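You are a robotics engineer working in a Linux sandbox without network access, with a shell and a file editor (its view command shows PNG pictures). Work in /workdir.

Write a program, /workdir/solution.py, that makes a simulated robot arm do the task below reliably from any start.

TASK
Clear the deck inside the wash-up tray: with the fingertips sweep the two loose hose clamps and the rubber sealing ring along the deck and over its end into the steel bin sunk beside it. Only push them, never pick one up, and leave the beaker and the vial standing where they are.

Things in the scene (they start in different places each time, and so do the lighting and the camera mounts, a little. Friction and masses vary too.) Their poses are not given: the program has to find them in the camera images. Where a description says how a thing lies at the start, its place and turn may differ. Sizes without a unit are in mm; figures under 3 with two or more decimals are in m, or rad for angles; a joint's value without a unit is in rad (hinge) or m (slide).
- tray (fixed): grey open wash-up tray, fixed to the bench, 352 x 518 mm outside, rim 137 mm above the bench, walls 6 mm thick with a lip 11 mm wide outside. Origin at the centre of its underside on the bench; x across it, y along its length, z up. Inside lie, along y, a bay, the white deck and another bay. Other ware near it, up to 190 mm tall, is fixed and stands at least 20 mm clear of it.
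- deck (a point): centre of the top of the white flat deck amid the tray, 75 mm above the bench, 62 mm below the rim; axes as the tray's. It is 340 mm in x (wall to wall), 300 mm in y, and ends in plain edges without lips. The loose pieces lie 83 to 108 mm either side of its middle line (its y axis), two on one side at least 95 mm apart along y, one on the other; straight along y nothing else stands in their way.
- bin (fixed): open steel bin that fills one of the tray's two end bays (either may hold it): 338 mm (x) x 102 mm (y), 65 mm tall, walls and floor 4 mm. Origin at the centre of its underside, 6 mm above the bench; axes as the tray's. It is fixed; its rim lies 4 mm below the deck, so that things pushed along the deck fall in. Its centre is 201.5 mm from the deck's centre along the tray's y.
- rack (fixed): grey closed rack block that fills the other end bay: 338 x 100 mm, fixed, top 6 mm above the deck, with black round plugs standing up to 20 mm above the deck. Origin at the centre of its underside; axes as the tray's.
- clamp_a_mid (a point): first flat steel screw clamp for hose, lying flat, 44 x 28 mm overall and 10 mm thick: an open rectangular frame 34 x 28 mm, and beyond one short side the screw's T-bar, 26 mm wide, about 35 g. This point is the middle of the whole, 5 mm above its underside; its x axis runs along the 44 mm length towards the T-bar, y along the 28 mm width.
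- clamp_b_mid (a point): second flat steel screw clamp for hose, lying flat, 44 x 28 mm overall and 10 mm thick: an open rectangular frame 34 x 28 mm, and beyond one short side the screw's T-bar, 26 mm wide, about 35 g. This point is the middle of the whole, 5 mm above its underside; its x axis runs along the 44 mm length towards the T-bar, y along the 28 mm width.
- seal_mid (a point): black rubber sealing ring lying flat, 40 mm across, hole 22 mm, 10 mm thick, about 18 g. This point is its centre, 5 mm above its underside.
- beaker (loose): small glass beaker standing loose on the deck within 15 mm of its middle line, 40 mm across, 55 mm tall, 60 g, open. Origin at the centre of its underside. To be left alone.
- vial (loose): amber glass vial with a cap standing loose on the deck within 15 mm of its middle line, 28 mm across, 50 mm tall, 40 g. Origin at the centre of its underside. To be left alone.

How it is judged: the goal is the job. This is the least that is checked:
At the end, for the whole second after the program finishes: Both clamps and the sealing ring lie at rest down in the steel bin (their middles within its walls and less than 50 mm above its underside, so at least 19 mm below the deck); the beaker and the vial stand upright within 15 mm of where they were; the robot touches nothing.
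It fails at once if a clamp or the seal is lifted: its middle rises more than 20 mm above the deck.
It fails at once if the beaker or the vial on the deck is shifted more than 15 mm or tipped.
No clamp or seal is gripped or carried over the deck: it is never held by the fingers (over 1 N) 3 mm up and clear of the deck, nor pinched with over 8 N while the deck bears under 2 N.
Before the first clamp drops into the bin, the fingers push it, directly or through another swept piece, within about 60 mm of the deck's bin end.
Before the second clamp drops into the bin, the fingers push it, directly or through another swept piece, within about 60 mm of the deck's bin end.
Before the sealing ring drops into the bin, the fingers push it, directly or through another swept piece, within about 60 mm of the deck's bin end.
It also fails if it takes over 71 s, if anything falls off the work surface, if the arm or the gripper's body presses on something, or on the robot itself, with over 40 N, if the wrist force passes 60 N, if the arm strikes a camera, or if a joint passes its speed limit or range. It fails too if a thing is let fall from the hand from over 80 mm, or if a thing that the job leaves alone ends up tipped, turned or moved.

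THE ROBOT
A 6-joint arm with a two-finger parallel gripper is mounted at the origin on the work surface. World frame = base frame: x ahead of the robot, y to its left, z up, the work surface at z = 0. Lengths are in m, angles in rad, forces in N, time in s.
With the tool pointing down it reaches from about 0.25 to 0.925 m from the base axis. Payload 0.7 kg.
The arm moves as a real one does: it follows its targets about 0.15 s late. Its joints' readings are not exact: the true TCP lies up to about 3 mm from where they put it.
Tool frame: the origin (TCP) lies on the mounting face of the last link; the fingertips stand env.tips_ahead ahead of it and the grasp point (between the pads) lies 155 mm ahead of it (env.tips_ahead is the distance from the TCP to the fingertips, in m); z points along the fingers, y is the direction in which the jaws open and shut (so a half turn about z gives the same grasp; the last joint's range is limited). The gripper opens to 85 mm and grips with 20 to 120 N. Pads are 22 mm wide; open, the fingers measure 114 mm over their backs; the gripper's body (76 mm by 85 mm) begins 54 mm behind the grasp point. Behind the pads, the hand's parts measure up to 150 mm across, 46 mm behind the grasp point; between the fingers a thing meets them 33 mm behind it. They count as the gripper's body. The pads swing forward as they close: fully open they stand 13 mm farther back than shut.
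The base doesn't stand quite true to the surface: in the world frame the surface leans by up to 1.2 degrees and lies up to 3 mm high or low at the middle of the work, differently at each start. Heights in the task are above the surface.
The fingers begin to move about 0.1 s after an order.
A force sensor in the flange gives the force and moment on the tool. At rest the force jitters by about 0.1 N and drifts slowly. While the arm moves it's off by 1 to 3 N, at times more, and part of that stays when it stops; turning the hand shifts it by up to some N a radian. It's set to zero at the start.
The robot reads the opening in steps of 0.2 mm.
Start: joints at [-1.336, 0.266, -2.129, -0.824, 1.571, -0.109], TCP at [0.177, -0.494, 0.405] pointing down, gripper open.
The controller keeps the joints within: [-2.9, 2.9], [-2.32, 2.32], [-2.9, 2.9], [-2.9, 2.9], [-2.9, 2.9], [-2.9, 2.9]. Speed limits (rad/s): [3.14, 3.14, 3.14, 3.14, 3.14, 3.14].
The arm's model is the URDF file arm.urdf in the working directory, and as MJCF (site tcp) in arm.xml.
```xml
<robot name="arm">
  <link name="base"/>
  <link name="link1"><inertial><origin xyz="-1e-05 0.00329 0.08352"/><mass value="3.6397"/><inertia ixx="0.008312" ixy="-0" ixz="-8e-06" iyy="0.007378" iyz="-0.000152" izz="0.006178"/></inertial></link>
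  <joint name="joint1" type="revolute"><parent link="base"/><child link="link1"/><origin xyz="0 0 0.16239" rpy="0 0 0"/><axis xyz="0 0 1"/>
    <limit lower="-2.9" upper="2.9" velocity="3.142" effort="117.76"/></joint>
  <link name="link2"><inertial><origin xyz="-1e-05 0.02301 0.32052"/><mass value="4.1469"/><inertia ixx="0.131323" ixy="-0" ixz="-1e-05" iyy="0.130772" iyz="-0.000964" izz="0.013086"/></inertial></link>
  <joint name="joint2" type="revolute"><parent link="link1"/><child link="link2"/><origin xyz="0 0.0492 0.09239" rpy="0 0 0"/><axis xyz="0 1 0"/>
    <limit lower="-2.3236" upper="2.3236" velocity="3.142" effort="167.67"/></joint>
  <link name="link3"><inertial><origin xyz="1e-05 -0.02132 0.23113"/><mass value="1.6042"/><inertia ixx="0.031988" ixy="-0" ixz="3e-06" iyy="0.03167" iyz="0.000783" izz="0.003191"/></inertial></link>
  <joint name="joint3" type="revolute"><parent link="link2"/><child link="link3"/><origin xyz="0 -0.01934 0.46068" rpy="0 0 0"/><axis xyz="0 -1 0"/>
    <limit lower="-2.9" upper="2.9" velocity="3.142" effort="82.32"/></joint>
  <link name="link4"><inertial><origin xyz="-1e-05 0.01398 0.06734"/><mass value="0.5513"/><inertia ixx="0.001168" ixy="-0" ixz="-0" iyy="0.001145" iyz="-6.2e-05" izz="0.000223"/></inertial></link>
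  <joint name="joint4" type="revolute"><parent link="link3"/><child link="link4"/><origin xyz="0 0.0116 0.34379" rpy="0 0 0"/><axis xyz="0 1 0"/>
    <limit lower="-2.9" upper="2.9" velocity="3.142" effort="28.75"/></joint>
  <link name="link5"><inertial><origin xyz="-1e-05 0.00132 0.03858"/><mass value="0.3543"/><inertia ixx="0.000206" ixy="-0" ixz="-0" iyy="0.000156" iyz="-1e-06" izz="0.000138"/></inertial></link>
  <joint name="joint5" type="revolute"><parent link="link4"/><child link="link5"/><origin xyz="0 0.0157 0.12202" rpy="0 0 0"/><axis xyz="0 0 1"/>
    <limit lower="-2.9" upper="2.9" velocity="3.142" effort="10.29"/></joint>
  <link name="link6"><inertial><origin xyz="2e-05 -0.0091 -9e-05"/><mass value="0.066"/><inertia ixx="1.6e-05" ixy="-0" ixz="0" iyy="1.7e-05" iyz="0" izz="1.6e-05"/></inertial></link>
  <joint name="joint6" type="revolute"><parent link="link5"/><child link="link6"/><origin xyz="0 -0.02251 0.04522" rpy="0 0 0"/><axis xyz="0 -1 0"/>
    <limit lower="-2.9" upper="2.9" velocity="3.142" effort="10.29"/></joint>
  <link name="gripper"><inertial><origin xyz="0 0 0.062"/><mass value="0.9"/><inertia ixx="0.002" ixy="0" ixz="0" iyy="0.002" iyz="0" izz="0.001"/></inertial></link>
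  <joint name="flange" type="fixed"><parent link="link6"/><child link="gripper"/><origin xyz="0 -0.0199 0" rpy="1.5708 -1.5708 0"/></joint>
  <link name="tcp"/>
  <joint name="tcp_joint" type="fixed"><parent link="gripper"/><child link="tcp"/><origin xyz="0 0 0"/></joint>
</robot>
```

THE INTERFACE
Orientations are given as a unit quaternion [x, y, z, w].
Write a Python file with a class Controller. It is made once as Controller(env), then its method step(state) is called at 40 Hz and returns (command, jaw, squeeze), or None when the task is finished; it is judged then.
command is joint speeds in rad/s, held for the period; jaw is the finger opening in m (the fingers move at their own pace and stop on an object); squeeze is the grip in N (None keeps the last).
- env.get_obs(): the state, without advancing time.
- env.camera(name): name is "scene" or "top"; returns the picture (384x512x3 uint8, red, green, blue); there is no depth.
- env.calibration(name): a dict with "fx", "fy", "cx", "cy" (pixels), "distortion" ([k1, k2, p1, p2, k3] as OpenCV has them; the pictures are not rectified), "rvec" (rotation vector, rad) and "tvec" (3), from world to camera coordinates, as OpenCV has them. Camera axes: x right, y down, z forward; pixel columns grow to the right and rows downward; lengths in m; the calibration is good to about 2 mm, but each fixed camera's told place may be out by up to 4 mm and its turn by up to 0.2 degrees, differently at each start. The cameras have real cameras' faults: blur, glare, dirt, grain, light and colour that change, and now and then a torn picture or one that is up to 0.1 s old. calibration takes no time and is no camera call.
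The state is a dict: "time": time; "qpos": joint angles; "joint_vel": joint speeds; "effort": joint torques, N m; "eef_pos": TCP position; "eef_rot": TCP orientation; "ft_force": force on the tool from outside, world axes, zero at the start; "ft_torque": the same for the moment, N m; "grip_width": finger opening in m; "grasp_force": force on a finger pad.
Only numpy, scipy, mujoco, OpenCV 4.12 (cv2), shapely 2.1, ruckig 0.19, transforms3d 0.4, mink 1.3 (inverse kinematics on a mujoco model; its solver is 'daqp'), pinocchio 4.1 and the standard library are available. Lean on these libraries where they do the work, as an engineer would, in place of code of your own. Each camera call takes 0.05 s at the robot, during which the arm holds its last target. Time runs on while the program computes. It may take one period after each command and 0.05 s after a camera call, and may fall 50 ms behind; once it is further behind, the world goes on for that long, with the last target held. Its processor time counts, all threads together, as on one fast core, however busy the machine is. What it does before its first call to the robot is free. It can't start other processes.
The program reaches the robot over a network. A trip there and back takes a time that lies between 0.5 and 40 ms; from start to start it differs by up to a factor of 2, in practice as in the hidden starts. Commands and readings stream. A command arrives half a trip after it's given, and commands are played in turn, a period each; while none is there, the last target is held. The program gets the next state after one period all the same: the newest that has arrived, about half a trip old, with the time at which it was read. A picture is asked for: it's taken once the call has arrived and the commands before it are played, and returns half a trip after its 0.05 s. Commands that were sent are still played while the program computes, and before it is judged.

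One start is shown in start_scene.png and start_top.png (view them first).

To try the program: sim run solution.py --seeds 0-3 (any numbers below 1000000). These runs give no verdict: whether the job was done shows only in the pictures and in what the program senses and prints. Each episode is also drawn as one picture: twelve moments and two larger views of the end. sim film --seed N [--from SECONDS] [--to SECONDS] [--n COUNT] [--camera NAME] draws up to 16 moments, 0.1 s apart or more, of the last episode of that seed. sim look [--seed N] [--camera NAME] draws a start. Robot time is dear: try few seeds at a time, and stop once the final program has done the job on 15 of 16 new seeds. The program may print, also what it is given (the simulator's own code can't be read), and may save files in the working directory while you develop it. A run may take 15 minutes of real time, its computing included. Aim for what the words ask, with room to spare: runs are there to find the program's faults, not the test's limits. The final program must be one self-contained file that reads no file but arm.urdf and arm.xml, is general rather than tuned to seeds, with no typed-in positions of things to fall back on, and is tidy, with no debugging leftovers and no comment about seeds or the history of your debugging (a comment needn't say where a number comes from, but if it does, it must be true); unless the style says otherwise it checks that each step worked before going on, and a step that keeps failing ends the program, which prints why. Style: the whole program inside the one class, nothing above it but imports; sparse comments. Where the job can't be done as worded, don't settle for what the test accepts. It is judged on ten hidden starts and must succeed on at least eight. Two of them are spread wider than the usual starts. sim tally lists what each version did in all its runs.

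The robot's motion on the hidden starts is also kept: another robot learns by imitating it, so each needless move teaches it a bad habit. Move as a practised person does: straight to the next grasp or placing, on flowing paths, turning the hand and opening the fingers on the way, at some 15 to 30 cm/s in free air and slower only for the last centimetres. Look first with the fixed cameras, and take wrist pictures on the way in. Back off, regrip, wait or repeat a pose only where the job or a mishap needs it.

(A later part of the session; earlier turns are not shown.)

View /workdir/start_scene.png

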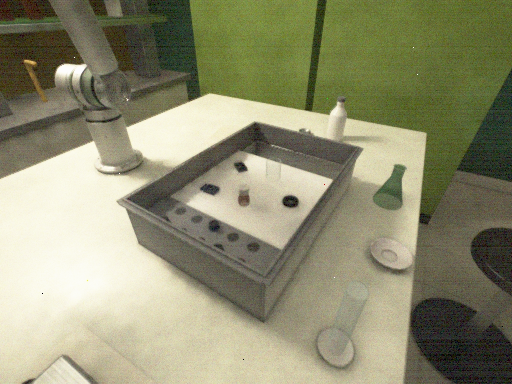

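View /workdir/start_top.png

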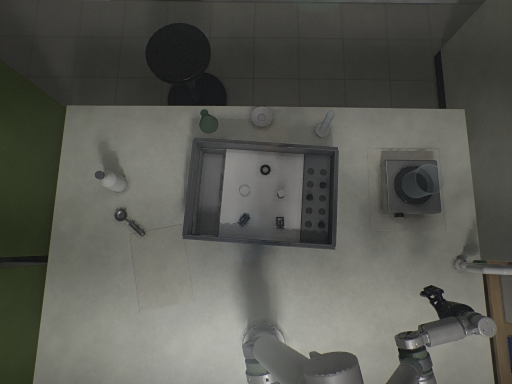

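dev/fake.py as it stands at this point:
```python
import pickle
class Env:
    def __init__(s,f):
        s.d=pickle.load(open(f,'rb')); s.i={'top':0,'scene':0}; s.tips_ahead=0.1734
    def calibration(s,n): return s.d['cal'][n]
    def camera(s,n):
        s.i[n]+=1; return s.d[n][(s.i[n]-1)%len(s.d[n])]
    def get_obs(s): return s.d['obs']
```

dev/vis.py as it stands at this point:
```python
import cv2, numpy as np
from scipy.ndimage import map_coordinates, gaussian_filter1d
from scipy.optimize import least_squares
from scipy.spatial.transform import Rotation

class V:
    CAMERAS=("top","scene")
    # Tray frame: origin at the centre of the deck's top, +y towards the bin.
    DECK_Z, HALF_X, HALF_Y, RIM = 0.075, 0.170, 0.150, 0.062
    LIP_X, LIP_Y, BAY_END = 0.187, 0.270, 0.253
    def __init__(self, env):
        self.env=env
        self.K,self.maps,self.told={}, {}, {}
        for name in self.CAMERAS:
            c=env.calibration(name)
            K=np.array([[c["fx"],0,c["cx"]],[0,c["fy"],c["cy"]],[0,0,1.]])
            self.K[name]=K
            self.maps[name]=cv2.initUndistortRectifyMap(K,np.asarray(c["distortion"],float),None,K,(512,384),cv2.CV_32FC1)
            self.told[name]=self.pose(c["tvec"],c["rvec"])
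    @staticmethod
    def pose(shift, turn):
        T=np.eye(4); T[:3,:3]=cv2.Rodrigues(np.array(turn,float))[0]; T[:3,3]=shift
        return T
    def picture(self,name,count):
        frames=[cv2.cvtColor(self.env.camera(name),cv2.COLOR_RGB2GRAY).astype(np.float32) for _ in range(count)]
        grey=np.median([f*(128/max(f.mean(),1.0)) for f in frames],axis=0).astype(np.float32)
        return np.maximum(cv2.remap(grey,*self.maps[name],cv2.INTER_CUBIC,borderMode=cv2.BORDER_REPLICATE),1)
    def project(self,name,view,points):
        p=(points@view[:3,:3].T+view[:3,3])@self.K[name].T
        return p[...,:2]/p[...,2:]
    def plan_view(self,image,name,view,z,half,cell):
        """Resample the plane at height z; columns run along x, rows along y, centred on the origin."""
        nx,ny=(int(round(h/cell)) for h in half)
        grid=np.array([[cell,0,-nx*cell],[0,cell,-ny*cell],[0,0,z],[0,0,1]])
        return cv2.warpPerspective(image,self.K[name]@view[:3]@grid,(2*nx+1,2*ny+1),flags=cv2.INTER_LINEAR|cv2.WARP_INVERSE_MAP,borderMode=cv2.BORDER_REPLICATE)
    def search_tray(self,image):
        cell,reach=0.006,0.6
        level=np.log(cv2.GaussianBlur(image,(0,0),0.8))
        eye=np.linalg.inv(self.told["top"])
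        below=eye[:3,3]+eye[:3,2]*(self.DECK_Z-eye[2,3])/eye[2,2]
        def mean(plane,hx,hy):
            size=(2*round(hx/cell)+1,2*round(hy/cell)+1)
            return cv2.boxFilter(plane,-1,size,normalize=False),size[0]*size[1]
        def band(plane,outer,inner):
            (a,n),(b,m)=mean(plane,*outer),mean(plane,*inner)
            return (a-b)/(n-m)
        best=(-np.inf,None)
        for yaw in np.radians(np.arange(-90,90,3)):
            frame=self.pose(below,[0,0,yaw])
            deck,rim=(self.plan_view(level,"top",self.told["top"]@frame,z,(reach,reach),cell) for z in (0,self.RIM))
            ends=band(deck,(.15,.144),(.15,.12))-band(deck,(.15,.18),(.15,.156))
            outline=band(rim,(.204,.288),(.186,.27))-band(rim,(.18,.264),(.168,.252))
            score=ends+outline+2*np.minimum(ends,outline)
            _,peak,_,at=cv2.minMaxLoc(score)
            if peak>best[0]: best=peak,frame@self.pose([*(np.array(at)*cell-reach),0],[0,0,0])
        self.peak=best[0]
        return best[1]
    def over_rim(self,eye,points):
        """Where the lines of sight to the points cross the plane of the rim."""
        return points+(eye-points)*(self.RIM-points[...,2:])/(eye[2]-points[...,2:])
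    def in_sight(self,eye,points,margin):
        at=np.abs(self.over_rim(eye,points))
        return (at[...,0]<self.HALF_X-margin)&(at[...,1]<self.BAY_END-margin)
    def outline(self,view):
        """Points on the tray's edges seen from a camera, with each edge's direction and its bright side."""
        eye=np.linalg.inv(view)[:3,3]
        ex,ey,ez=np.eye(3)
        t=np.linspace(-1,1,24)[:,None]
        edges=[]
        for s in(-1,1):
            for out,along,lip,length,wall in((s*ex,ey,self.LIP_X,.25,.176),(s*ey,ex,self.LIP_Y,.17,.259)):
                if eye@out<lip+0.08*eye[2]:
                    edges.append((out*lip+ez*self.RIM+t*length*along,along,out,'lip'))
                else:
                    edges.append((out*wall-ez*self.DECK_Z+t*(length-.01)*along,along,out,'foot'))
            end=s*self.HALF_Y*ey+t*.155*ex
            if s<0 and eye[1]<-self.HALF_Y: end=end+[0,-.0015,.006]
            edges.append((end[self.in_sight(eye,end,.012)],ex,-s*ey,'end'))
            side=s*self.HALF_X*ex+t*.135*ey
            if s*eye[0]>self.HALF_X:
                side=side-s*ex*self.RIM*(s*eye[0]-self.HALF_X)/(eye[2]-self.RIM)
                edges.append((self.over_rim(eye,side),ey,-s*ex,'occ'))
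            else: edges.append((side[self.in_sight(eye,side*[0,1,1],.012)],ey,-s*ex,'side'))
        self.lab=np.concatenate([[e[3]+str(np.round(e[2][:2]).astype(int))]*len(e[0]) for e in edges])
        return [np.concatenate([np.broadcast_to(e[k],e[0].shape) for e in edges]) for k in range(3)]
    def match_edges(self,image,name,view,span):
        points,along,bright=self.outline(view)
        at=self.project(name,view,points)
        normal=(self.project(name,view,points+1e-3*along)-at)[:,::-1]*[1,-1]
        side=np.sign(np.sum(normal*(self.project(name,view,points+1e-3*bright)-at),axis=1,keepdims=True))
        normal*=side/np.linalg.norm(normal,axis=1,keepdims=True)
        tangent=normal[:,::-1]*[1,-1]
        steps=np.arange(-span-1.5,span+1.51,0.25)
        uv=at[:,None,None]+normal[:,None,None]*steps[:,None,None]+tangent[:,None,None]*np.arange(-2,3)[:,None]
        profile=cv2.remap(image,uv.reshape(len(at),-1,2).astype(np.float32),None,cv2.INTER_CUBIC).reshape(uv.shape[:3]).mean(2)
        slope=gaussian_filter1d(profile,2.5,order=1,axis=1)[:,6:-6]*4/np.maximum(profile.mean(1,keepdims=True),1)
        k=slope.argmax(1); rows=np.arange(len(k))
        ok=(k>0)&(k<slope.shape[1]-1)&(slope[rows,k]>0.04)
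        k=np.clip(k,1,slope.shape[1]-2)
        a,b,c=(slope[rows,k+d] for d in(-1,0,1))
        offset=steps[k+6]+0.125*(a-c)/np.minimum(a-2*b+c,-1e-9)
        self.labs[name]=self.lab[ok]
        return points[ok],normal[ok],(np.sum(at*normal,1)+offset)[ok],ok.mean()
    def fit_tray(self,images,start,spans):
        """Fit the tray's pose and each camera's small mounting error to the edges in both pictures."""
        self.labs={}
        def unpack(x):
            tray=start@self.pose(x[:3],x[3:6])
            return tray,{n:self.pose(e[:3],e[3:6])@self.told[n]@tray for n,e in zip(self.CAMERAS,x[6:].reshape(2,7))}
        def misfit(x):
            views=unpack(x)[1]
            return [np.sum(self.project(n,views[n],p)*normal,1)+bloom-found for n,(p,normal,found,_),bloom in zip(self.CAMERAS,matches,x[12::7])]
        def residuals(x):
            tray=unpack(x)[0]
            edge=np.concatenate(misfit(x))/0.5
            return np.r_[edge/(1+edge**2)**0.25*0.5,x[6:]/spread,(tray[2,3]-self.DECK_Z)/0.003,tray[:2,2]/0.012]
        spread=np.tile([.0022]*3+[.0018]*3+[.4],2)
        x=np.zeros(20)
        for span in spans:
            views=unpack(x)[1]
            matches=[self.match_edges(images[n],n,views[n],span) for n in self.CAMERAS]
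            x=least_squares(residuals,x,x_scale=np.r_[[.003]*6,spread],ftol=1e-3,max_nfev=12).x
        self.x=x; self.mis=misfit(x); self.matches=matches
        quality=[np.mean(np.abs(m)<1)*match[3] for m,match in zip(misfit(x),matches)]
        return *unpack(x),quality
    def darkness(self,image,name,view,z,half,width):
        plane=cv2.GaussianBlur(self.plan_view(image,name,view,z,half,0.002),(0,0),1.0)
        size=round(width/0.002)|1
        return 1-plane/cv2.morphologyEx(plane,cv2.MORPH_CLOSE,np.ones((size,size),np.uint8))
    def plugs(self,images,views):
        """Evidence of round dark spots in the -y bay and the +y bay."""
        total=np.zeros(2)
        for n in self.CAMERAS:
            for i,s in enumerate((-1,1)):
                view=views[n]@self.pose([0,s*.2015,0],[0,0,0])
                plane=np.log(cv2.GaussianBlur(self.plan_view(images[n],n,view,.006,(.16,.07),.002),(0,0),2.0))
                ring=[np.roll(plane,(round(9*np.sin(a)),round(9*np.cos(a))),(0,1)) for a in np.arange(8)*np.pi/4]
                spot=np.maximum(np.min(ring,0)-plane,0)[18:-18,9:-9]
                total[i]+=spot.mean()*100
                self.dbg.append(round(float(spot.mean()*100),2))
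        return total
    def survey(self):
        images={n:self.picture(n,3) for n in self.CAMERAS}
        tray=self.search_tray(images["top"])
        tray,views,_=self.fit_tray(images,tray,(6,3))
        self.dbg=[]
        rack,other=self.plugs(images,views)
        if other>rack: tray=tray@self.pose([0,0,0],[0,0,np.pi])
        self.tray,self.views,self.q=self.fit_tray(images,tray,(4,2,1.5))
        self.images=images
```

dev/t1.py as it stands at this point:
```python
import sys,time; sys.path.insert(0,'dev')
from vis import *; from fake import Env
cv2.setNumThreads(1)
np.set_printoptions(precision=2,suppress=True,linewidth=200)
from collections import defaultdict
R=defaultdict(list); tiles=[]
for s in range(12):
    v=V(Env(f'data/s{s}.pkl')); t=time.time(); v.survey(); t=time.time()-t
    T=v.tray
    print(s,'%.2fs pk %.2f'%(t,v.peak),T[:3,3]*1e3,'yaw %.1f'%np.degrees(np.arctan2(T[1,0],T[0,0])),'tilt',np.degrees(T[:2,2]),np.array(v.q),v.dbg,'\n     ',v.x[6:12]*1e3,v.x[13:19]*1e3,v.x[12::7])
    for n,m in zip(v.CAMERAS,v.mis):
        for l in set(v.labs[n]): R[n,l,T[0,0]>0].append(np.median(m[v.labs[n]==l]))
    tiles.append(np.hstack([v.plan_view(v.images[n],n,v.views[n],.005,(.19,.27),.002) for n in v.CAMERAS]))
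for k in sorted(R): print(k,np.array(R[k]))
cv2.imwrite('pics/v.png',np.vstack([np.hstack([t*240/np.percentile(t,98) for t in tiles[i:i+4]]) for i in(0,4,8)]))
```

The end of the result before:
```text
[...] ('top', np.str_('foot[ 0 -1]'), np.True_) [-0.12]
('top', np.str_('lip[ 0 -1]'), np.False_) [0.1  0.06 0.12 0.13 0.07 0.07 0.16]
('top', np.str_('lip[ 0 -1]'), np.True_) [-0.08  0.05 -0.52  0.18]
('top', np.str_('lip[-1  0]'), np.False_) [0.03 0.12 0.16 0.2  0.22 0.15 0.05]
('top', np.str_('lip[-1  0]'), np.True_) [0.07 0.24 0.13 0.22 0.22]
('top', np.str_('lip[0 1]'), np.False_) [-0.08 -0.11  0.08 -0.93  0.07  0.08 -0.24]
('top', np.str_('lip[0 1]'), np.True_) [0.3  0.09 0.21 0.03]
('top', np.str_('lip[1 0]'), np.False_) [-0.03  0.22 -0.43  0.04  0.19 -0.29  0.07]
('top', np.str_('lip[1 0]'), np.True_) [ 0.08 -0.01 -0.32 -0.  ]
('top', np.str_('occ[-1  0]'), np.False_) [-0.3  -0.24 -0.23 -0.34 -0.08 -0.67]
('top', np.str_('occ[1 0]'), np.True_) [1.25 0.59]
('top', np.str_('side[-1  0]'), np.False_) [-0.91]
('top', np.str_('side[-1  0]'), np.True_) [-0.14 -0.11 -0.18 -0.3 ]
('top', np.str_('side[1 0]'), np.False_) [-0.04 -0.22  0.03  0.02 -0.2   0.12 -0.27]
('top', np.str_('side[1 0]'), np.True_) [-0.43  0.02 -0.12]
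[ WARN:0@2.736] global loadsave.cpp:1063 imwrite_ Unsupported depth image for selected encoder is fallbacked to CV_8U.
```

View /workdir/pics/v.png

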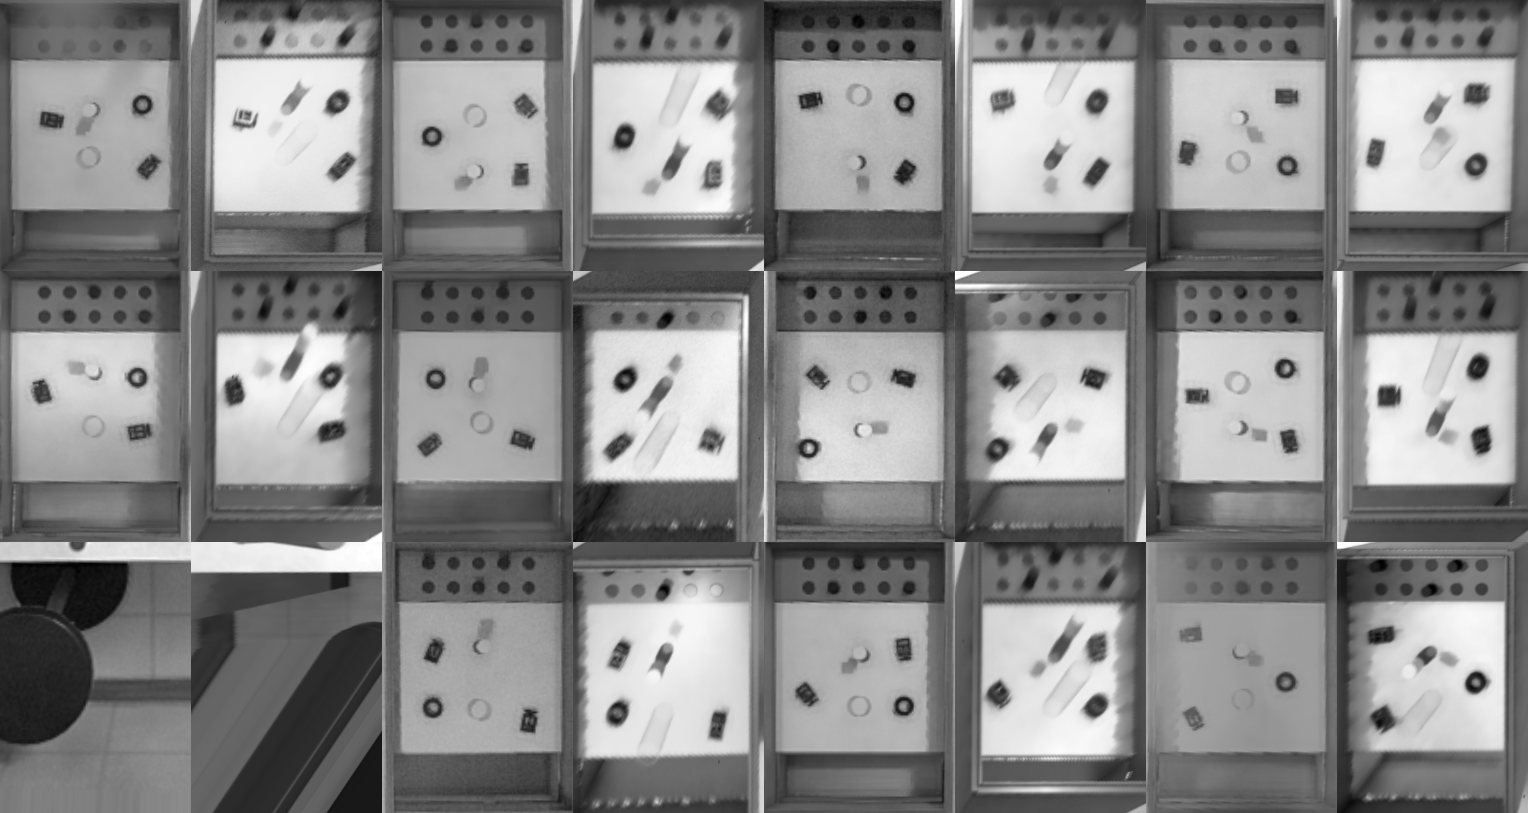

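```bash
cd /workdir; python - <<'E'
s=open('dev/vis.py').read()
a=s.index("        def mean(plane,hx,hy):"); b=s.index("            _,peak,_,at")
s=s[:a]+'''        def step(plane,axis,at,length):
            """Brightness beyond an edge less that before it, on both sides of the tray's centre."""
            size=[2*round(length/cell)+1]*2
            size[axis]=3
            strip=cv2.blur(plane,size)
            n=round(at/cell)
            return [np.roll(strip,s*(n+2),1-axis)-np.roll(strip,s*(n-2),1-axis) for s in(-1,1)]
        best=(-np.inf,None)
        for yaw in np.radians(np.arange(-90,90,3)):
            frame=self.pose(below,[0,0,yaw])
            deck,rim=(self.plan_view(level,"top",self.told["top"]@frame,z,(reach,reach),cell) for z in (0,self.RIM))
            steps=np.array(step(-deck,1,self.HALF_Y,.15)+step(rim,0,self.LIP_X,.25)+step(rim,1,self.LIP_Y,.17))
            score=np.minimum(steps,0.5).mean(0)+steps.min(0)
'''+s[b:]
open('dev/vis.py','w').write(s)
E
python dev/t1.py | head -24
cat > dev/t2.py <<'E'
import sys,time; sys.path.insert(0,'dev')
from vis import *; from fake import Env
tiles=[]
for s in (8,3):
    v=V(Env(f'data/s{s}.pkl')); v.survey(); n='scene'
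    uv=v.project(n,v.views[n],v.outline(v.views[n])[0]); o=(uv.mean(0)-[150,110]).astype(int)
    im=v.images[n][o[1]:o[1]+250,o[0]:o[0]+300]; Z=5
    im=cv2.cvtColor(np.clip(cv2.resize(im*240/np.percentile(im,98),None,fx=Z,fy=Z,interpolation=cv2.INTER_CUBIC),0,255).astype('uint8'),8)
    for p in (uv-o+.5)*Z-.5: cv2.circle(im,tuple(np.round(p).astype(int).tolist()),2,(0,0,255),-1)
    cv2.imwrite(f'pics/o{s}.png',im)
E
python dev/t2.py
```

View /workdir/pics/o8.png

View /workdir/pics/o3.png

```text
0 0.19s pk 0.69 [556.2  -98.35  75.54] yaw 176.0 tilt [-0.16  0.64] [0.97 0.68] [0.05, 0.45, 0.2, 1.26] 
      [-0.71  1.85  1.41 -1.56 -0.87  0.66] [ 0.99 -0.79 -2.32 -0.31 -0.11 -0.19] [-0.02  0.13]
1 0.17s pk 0.59 [515.06 110.49  72.13] yaw -176.5 tilt [0.54 0.57] [0.85 0.83] [0.03, 2.0, 0.11, 1.42] 
      [-1.55  2.08  2.22 -1.94 -1.09 -0.27] [ 0.78  0.46 -2.29 -0.46  0.58  0.1 ] [-0.01 -0.26]
2 0.17s pk 0.70 [594.64 -20.39  73.98] yaw 176.6 tilt [-0.46 -0.27] [0.93 0.82] [0.05, 4.1, 0.25, 1.32] 
      [-0.   -0.75  1.84  0.24 -0.25 -0.06] [-0.96 -1.19 -0.3   0.22 -0.15 -0.24] [-0.15 -0.36]
3 0.17s pk 0.48 [ 579.53 -103.38   75.16] yaw -179.3 tilt [-0.77  1.42] [0.88 0.55] [0.18, 2.21, 0.28, 2.08] 
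      [-0.   -3.25  1.71  2.3  -0.48  0.45] [-3.02 -2.07  0.58 -0.25 -1.76 -0.12] [-0.03 -0.52]
4 0.16s pk 0.79 [547.42 115.9   73.86] yaw 176.5 tilt [0.71 0.64] [0.96 0.93] [0.04, 3.11, 0.1, 2.55] 
      [ 0.1   0.47  3.46 -0.75  0.31  0.11] [-0.03 -2.47 -1.46  0.96 -0.08 -0.17] [-0.01 -0.38]
5 0.17s pk 0.72 [519.45  86.49  72.7 ] yaw -1.8 tilt [-0.22 -0.34] [0.91 0.85] [2.85, 0.04, 1.55, 0.13] 
      [-0.74  0.83  2.69 -0.81 -0.42  0.03] [-0.08 -0.79 -1.58  0.4   0.08 -0.3 ] [-0.04 -0.51]
6 0.18s pk 0.76 [563.69 -37.72  75.57] yaw -1.0 tilt [0.37 0.29] [0.88 0.78] [4.42, 0.0, 2.04, 0.02] 
      [-1.01  0.72  2.92 -0.81 -0.97  0.07] [-0.38 -2.13 -2.71  0.62 -0.21  0.02] [-0.11 -0.46]
7 0.19s pk 0.58 [606.99  80.45  75.49] yaw 177.7 tilt [-0.9  -0.42] [0.94 0.94] [0.13, 2.62, 0.23, 2.01] 
      [ 0.7   0.83  0.41 -0.5   0.52 -0.66] [ 0.94 -0.88 -0.26  0.58  1.15  0.13] [-0.09 -0.32]
8 0.18s pk 0.51 [561.34 -40.62  72.36] yaw 2.2 tilt [-0.01  0.41] [0.78 0.83] [2.53, 0.05, 3.63, 0.07] 
      [ 0.23  1.65  0.96 -1.63  0.12  0.06] [ 1.36  0.52 -0.35 -0.56  0.7  -0.16] [ 0.05 -0.42]
9 0.19s pk 0.53 [592.51  13.34  67.37] yaw 2.1 tilt [-0.31  0.09] [0.81 0.7 ] [3.28, 0.15, 1.37, 0.01] 
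      [ 1.35 -1.57  0.51  0.86  1.05 -0.11] [-0.79  2.03  3.82 -1.07 -0.11 -0.19] [-0.18  0.12]
10 0.19s pk 0.48 [532.16  58.7   74.97] yaw 177.0 tilt [0.6  0.37] [0.84 0.78] [0.06, 2.37, 0.05, 1.36] 
      [-0.17  2.43  2.14 -2.27 -0.2  -0.26] [ 1.58 -1.27 -2.51  0.42  1.01  0.16] [ 0.01 -0.28]
11 0.17s pk 0.55 [517.33 -99.99  69.87] yaw -3.7 tilt [-0.56  0.78] [0.89 0.91] [1.03, 0.02, 4.46, 0.03] 
      [-1.1   1.42  3.51 -1.41 -1.29  0.48] [ 0.22  0.13 -1.67 -0.83 -0.11 -0.41] [-0.09 -0.4 ]
[ WARN:0@2.404] global loadsave.cpp:1063 imwrite_ Unsupported depth image for selected encoder is fallbacked to CV_8U.
```

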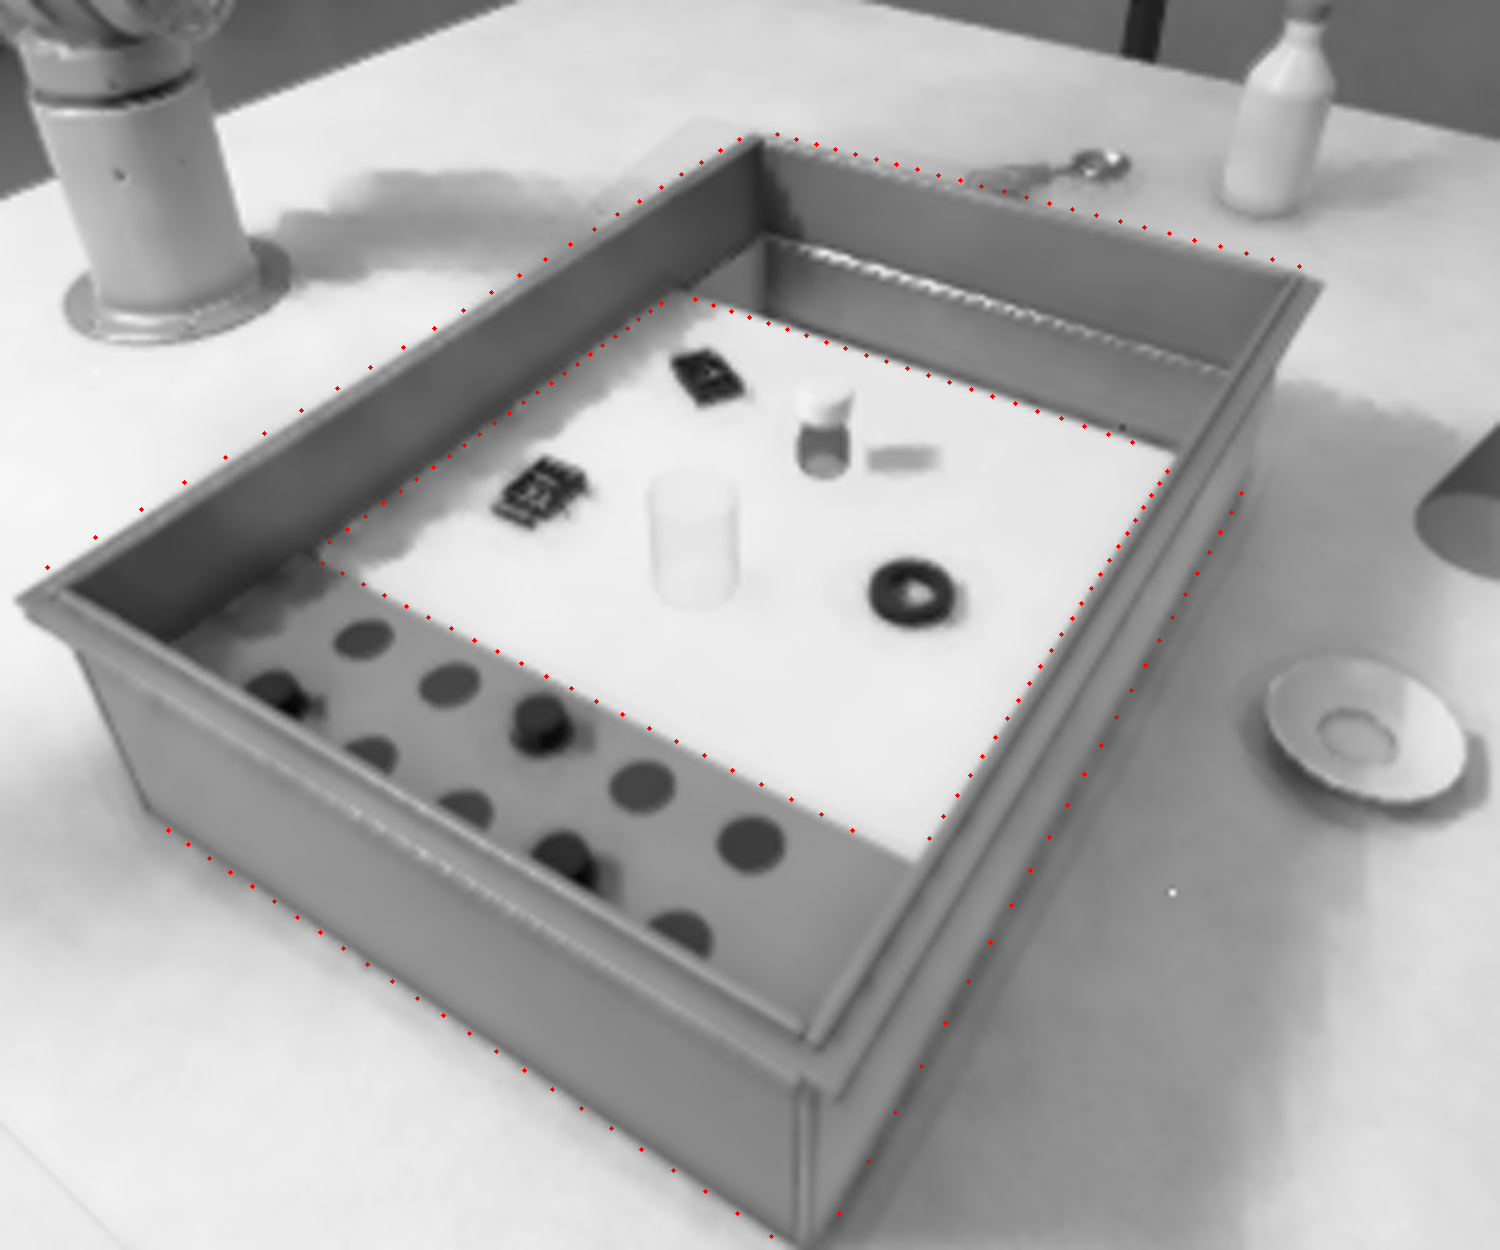

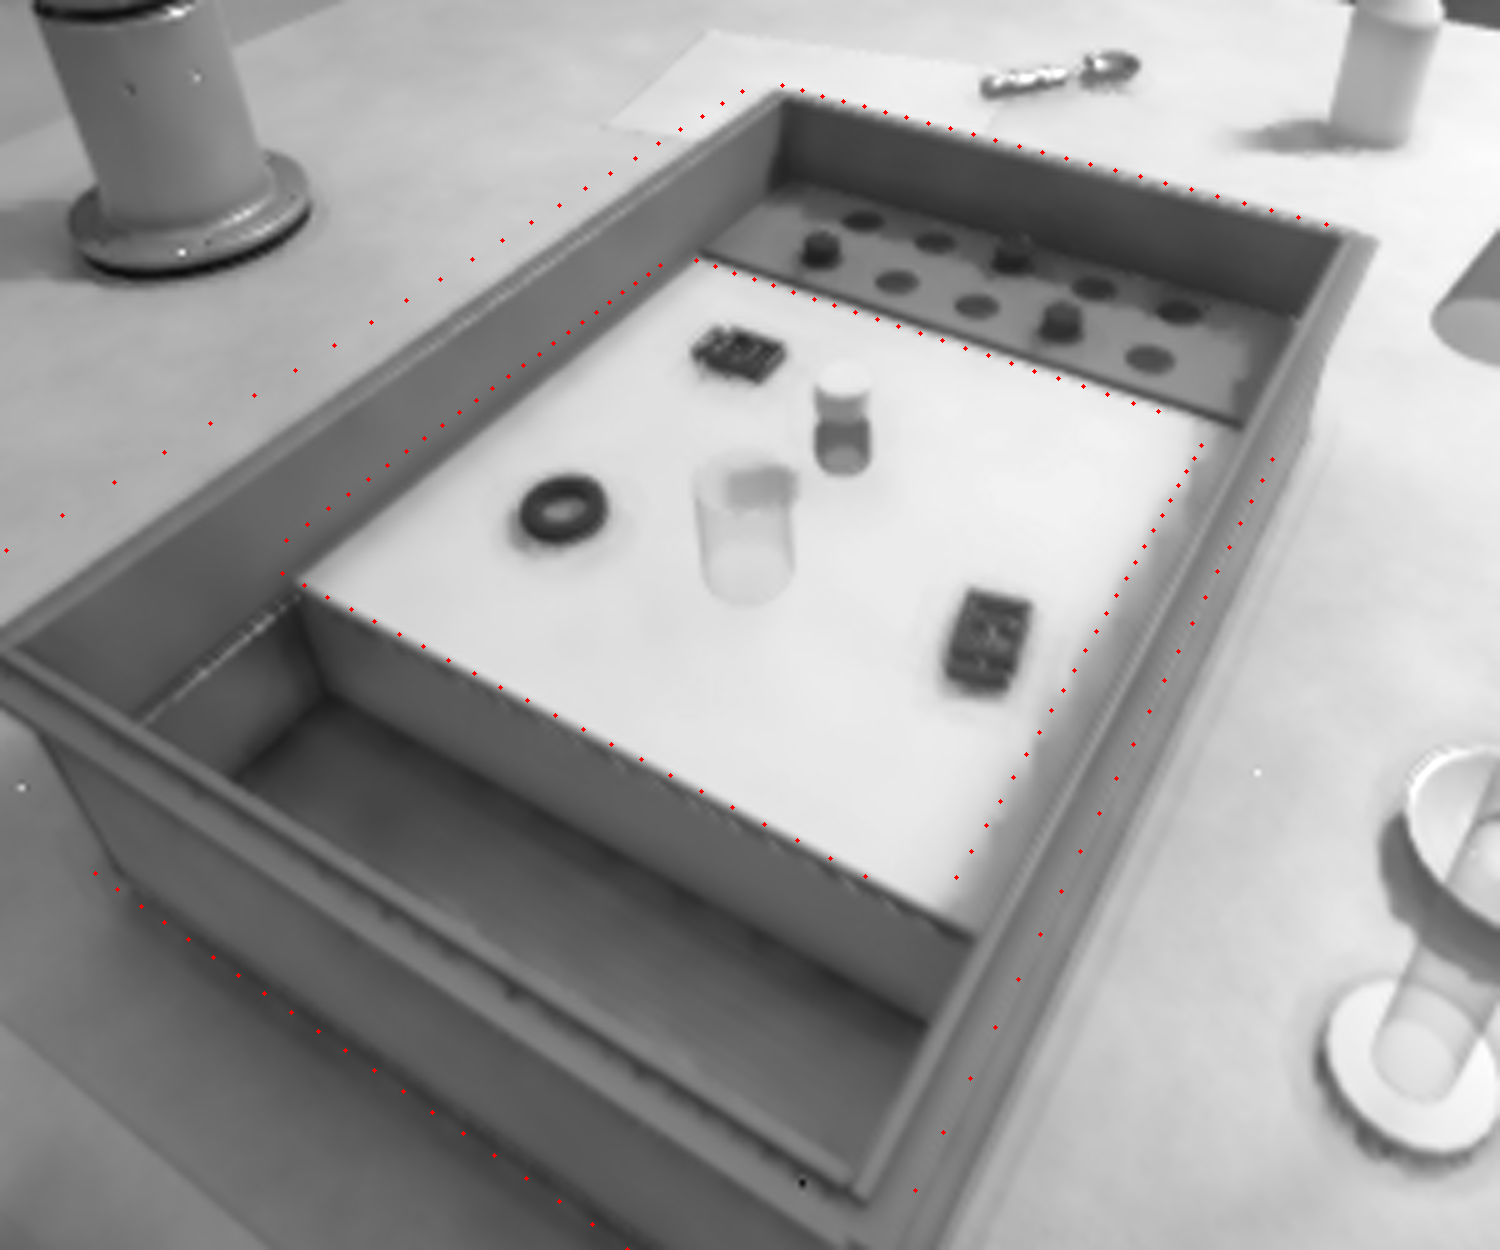

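```bash
cd /workdir; python - <<'E'
s=open('dev/vis.py').read()
s=s.replace("edges.append((out*lip+ez*self.RIM+t*length*along,along,out,'lip'))\n                else:","edges.append((out*lip+ez*self.LIP_Z+t*length*along,along,out,'lip'))\n                elif eye@out>lip+0.5*eye[2]:")
s=s.replace("    LIP_X, LIP_Y, BAY_END","    LIP_Z=0.059\n    LIP_X, LIP_Y, BAY_END")
s=s.replace('''edge=np.concatenate(misfit(x))/0.5
            return np.r_[edge/(1+edge**2)**0.25*0.5,''','''edge=np.concatenate(misfit(x))
            return np.r_[edge*weight,''')
s=s.replace('''            x=least_squares(residuals,x,x_scale=np.r_[[.003]*6,spread],ftol=1e-3,max_nfev=12).x
''','''            for scale in(span,span/2,span/4):
                weight=1.2/np.hypot(1,np.concatenate(misfit(x))/scale)
                x=least_squares(residuals,x,x_scale=np.r_[[1.]*6,spread*100],max_nfev=2).x
''')
s=s.replace("least_squares(residuals,x,x_scale=np.r_[[1.]*6,spread*100],max_nfev=2).x","x-np.linalg.lstsq(approx_fprime(x,residuals,1e-6),residuals(x),rcond=None)[0]").replace("import least_squares","import approx_fprime")
s=s.replace("(6,3))","(14,7,4))").replace("(4,2,1.5))","(8,4,2,1.5))")
s=s.replace("self.match_edges(images[n],n,views[n],span)","self.match_edges(images[n],n,views[n],span if n=='scene' else min(span,4))")
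open('dev/vis.py','w').write(s)
E
cat > dev/t3.py <<'E'
import sys,time; sys.path.insert(0,'dev')
from vis import *; from fake import Env
for lx in (0,-.001,-.002):
 for lz in (.062,.060,.059,.058,.057,.056):
    V.LIP_Z=lz; V.LIP_X=.187+lx; V.LIP_Y=.27+lx; o=[]
    for s in range(12):
        v=V(Env(f'data/s{s}.pkl')); v.survey()
        o.append([*(np.mean(np.minimum(abs(m),.7)) for m in v.mis),v.tray[2,3]*1e3,v.x[8]*1e3,v.x[15]*1e3,*v.x[12::7]])
    print(lx,lz,np.mean(o,0).round(3))
E
python dev/t3.py; python dev/t1.py
```

```text
0 0.062 [ 1.8800e-01  2.3100e-01  7.1465e+01  1.3300e+00  1.0560e+00 -3.7000e-02
 -4.8400e-01]
0 0.06 [ 1.8200e-01  2.0100e-01  7.2527e+01  1.1650e+00  4.1100e-01  1.4000e-02
 -3.0100e-01]
0 0.059 [ 1.8100e-01  1.8300e-01  7.3117e+01  1.0570e+00  3.6000e-02  3.6000e-02
 -2.1500e-01]
0 0.058 [ 1.81e-01  1.82e-01  7.36e+01  9.83e-01 -2.42e-01  6.00e-02 -1.28e-01]
0 0.057 [ 1.7700e-01  1.8600e-01  7.4058e+01  1.0000e+00 -3.7900e-01  7.7000e-02
 -4.9000e-02]
0 0.056 [ 1.7800e-01  2.0200e-01  7.4523e+01  9.2100e-01 -6.2000e-01  1.0100e-01
  1.3000e-02]
-0.001 0.062 [ 1.850e-01  2.290e-01  7.250e+01  3.800e-01  1.115e+00  6.300e-02
 -4.120e-01]
-0.001 0.06 [ 0.176  0.187 73.733  0.142  0.286  0.108 -0.245]
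-0.001 0.059 [ 1.7600e-01  1.8000e-01  7.4238e+01  6.4000e-02 -1.4000e-02  1.3100e-01
 -1.6000e-01]
-0.001 0.058 [ 1.7100e-01  1.8000e-01  7.4712e+01  7.4000e-02 -1.6400e-01  1.5200e-01
 -7.2000e-02]
-0.001 0.057 [ 1.7200e-01  1.9200e-01  7.5166e+01 -3.0000e-02 -3.8000e-01  1.7600e-01
  5.0000e-03]
-0.001 0.056 [ 1.7400e-01  2.0900e-01  7.5615e+01 -9.5000e-02 -6.0700e-01  2.0200e-01
  5.1000e-02]
-0.002 0.062 [ 0.19   0.222 73.582 -0.567  1.092  0.163 -0.362]
-0.002 0.06 [ 0.179  0.186 74.87  -0.836  0.223  0.205 -0.198]
-0.002 0.059 [ 1.7300e-01  1.8400e-01  7.5384e+01 -8.6000e-01  5.7000e-02  2.2700e-01
 -1.1000e-01]
-0.002 0.058 [ 1.7200e-01  1.9100e-01  7.5833e+01 -9.3700e-01 -1.8400e-01  2.5000e-01
 -3.2000e-02]
-0.002 0.057 [ 1.7300e-01  2.0400e-01  7.6276e+01 -1.0270e+00 -4.0600e-01  2.7400e-01
  3.7000e-02]
-0.002 0.056 [ 0.176  0.218 76.7   -1.108 -0.598  0.301  0.1  ]
0 0.16s pk 0.69 [554.41 -96.45  76.37] yaw 176.0 tilt [ 0.11 -0.17] [0.97 0.95] [0.05, 0.45, 0.2, 1.41] 
      [ 0.23  0.89  0.57 -0.85  0.04  0.54] [ 0.79 -1.05 -1.01  0.27 -0.02 -0.3 ] [ 0.05 -0.6 ]
1 0.16s pk 0.59 [514.27 111.5   72.22] yaw -176.4 tilt [0.92 0.24] [0.85 0.99] [0.04, 2.0, 0.11, 1.51] 
      [-1.    1.53  1.48 -1.54 -0.66  0.19] [ 0.67  0.67 -1.28 -0.45  0.12 -0.12] [ 0.08 -0.15]
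2 0.15s pk 0.70 [593.64 -18.78  73.91] yaw 176.7 tilt [-0.11 -0.7 ] [0.94 0.97] [0.04, 4.12, 0.25, 1.37] 
      [ 0.77 -1.2   0.29  0.88  0.46  0.26] [-0.73 -0.34  1.3   0.25 -0.46 -0.23] [-0.1 -0.3]
3 0.15s pk 0.48 [575.34 -98.41  70.17] yaw -179.6 tilt [-2.19 -0.6 ] [0.81 0.84] [0.06, 2.19, 0.26, 2.21] 
      [ 2.27  1.13 -1.85 -1.28  2.12 -1.08] [ 2.3   2.66  3.56 -1.03  2.81 -0.63] [ 0.18 -0.08]
4 0.15s pk 0.79 [547.26 116.14  74.39] yaw 176.6 tilt [0.91 0.37] [0.97 0.97] [0.03, 3.12, 0.1, 2.73] 
      [ 0.2   0.26  3.2  -0.61  0.4   0.4 ] [-0.11 -2.57 -1.31  1.12 -0.36 -0.33] [ 0.08 -0.2 ]
5 0.16s pk 0.72 [518.91  86.94  73.07] yaw -1.8 tilt [ 0.03 -0.66] [0.91 0.98] [2.83, 0.04, 1.57, 0.12] 
      [-0.51  0.51  2.29 -0.52 -0.21  0.35] [-0.18 -0.77 -1.16  0.56 -0.25 -0.44] [ 0.03 -0.37]
6 0.16s pk 0.76 [562.75 -36.33  75.21] yaw -0.9 tilt [ 0.77 -0.19] [0.89 0.96] [4.42, 0.0, 2.02, 0.02] 
      [-0.29 -0.22  2.18 -0.18 -0.29  0.05] [-0.65 -1.85 -1.24  0.82 -0.3  -0.07] [ 0.03 -0.35]
7 0.16s pk 0.58 [606.43  81.07  76.1 ] yaw 177.8 tilt [-0.69 -0.7 ] [0.92 0.75] [0.12, 2.64, 0.26, 1.99] 
      [ 0.94  0.82 -0.45 -0.1   0.82 -0.16] [ 1.22 -0.56  0.17  0.75  0.65  0.11] [-0.03 -0.14]
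8 0.15s pk 0.51 [560.86 -40.07  72.6 ] yaw 2.2 tilt [0.35 0.13] [0.78 0.96] [2.51, 0.06, 3.66, 0.07] 
      [ 0.57  1.27  0.17 -1.32  0.45  0.06] [ 1.34  0.83  0.4  -0.49  0.64 -0.14] [ 0.11 -0.23]
9 0.16s pk 0.53 [592.83  13.02  68.36] yaw 2.0 tilt [-0.25 -0.09] [0.8  0.74] [3.21, 0.14, 1.38, 0.01] 
      [ 1.15 -1.55  0.58  0.8   0.93 -0.45] [-0.88  1.63  3.33 -0.77  0.18 -0.09] [-0.1   0.31]
10 0.16s pk 0.48 [531.45  59.49  75.  ] yaw 177.1 tilt [ 0.74 -0.13] [0.85 0.92] [0.06, 2.38, 0.05, 1.47] 
      [ 0.21  1.79  1.8  -1.9   0.15 -0.06] [ 1.31 -1.3  -1.75  0.56  0.81 -0.11] [ 0.1  -0.21]
11 0.15s pk 0.55 [516.21 -99.17  69.99] yaw -3.7 tilt [-0.21  0.31] [0.89 0.99] [1.03, 0.02, 4.45, 0.02] 
      [-0.75  0.76  2.43 -0.9  -0.84  0.26] [-0.04  0.67 -0.56 -0.69 -0.03 -0.37] [-0.   -0.27]
('scene', np.str_('end[ 0 -1]'), np.False_) [ 0.   -0.45  0.01  0.03 -0.16 -0.   -0.4 ]
('scene', np.str_('end[ 0 -1]'), np.True_) [0.38 0.12 0.09 1.98 0.12]
('scene', np.str_('end[0 1]'), np.False_) [0.12 0.28 0.21 0.52 0.08 0.33 0.22]
('scene', np.str_('end[0 1]'), np.True_) [-0.01  0.07  0.04 -0.49  0.03]
('scene', np.str_('foot[ 0 -1]'), np.True_) [-0.06 -0.13]
('scene', np.str_('foot[0 1]'), np.False_) [-0.28 -0.09  0.05 -0.22]
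('scene', np.str_('lip[ 0 -1]'), np.False_) [0.19 0.17 0.18 0.1  0.02 0.06 0.05]
('scene', np.str_('lip[-1  0]'), np.True_) [-0.16 -0.13  0.04  0.14 -0.04]
('scene', np.str_('lip[0 1]'), np.True_) [ 0.13  0.07  0.07 -0.06  0.03]
('scene', np.str_('lip[1 0]'), np.False_) [-0.33  0.12 -0.15  0.07  0.04 -0.07  0.64]
('scene', np.str_('lip[1 0]'), np.True_) [0.94]
('scene', np.str_('occ[-1  0]'), np.True_) [-0.04 -0.   -0.   -0.08 -0.01]
('scene', np.str_('occ[1 0]'), np.False_) [  0.01   0.    -0.05  -0.86  -0.   -10.87  -0.04]
('scene', np.str_('side[-1  0]'), np.False_) [-0.09  0.04 -0.13 -0.3   0.1  -0.07  0.06]
('scene', np.str_('side[1 0]'), np.True_) [-0.11 -0.06 -0.04 -0.21 -0.06]
('top', np.str_('end[ 0 -1]'), np.False_) [-0.04 -0.05  0.    0.21  0.04 -0.01  0.05]
('top', np.str_('end[ 0 -1]'), np.True_) [ 0.13  0.04 -0.01  0.31 -0.04]
('top', np.str_('end[0 1]'), np.False_) [ 0.09  0.08  0.04  0.3  -0.05 -0.05  0.18]
('top', np.str_('end[0 1]'), np.True_) [-0.14 -0.08  0.17 -0.08  0.03]
('top', np.str_('lip[ 0 -1]'), np.False_) [ 0.05  0.01  0.08  0.01 -0.01  0.04  0.08]
('top', np.str_('lip[ 0 -1]'), np.True_) [-0.05 -0.04  0.06 -0.5   0.1 ]
('top', np.str_('lip[-1  0]'), np.False_) [ 0.03  0.09 -0.   -0.05  0.15 -0.06  0.07]
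('top', np.str_('lip[-1  0]'), np.True_) [0.03 0.12 0.04 0.23 0.21]
('top', np.str_('lip[0 1]'), np.False_) [-0.1  -0.15  0.07 -1.03  0.06  0.15 -0.05]
('top', np.str_('lip[0 1]'), np.True_) [ 0.21  0.05 -0.25  0.13 -0.  ]
('top', np.str_('lip[1 0]'), np.False_) [-0.03  0.12 -0.49 -0.27  0.18 -0.26  0.03]
('top', np.str_('lip[1 0]'), np.True_) [-0.01  0.04 -0.05 -0.46 -0.02]
('top', np.str_('occ[-1  0]'), np.False_) [-0.17 -0.07 -0.09 -0.17  0.03 -0.49]
('top', np.str_('occ[1 0]'), np.True_) [ 0.44 -0.87  0.74]
('top', np.str_('side[-1  0]'), np.False_) [-0.72]
('top', np.str_('side[-1  0]'), np.True_) [-0.09 -0.08 -0.12 -0.24 -0.24]
('top', np.str_('side[1 0]'), np.False_) [-0.05 -0.16  0.05 -0.19 -0.17  0.14 -0.25]
('top', np.str_('side[1 0]'), np.True_) [-0.34 -0.04]
[ WARN:0@2.112] global loadsave.cpp:1063 imwrite_ Unsupported depth image for selected encoder is fallbacked to CV_8U.
```

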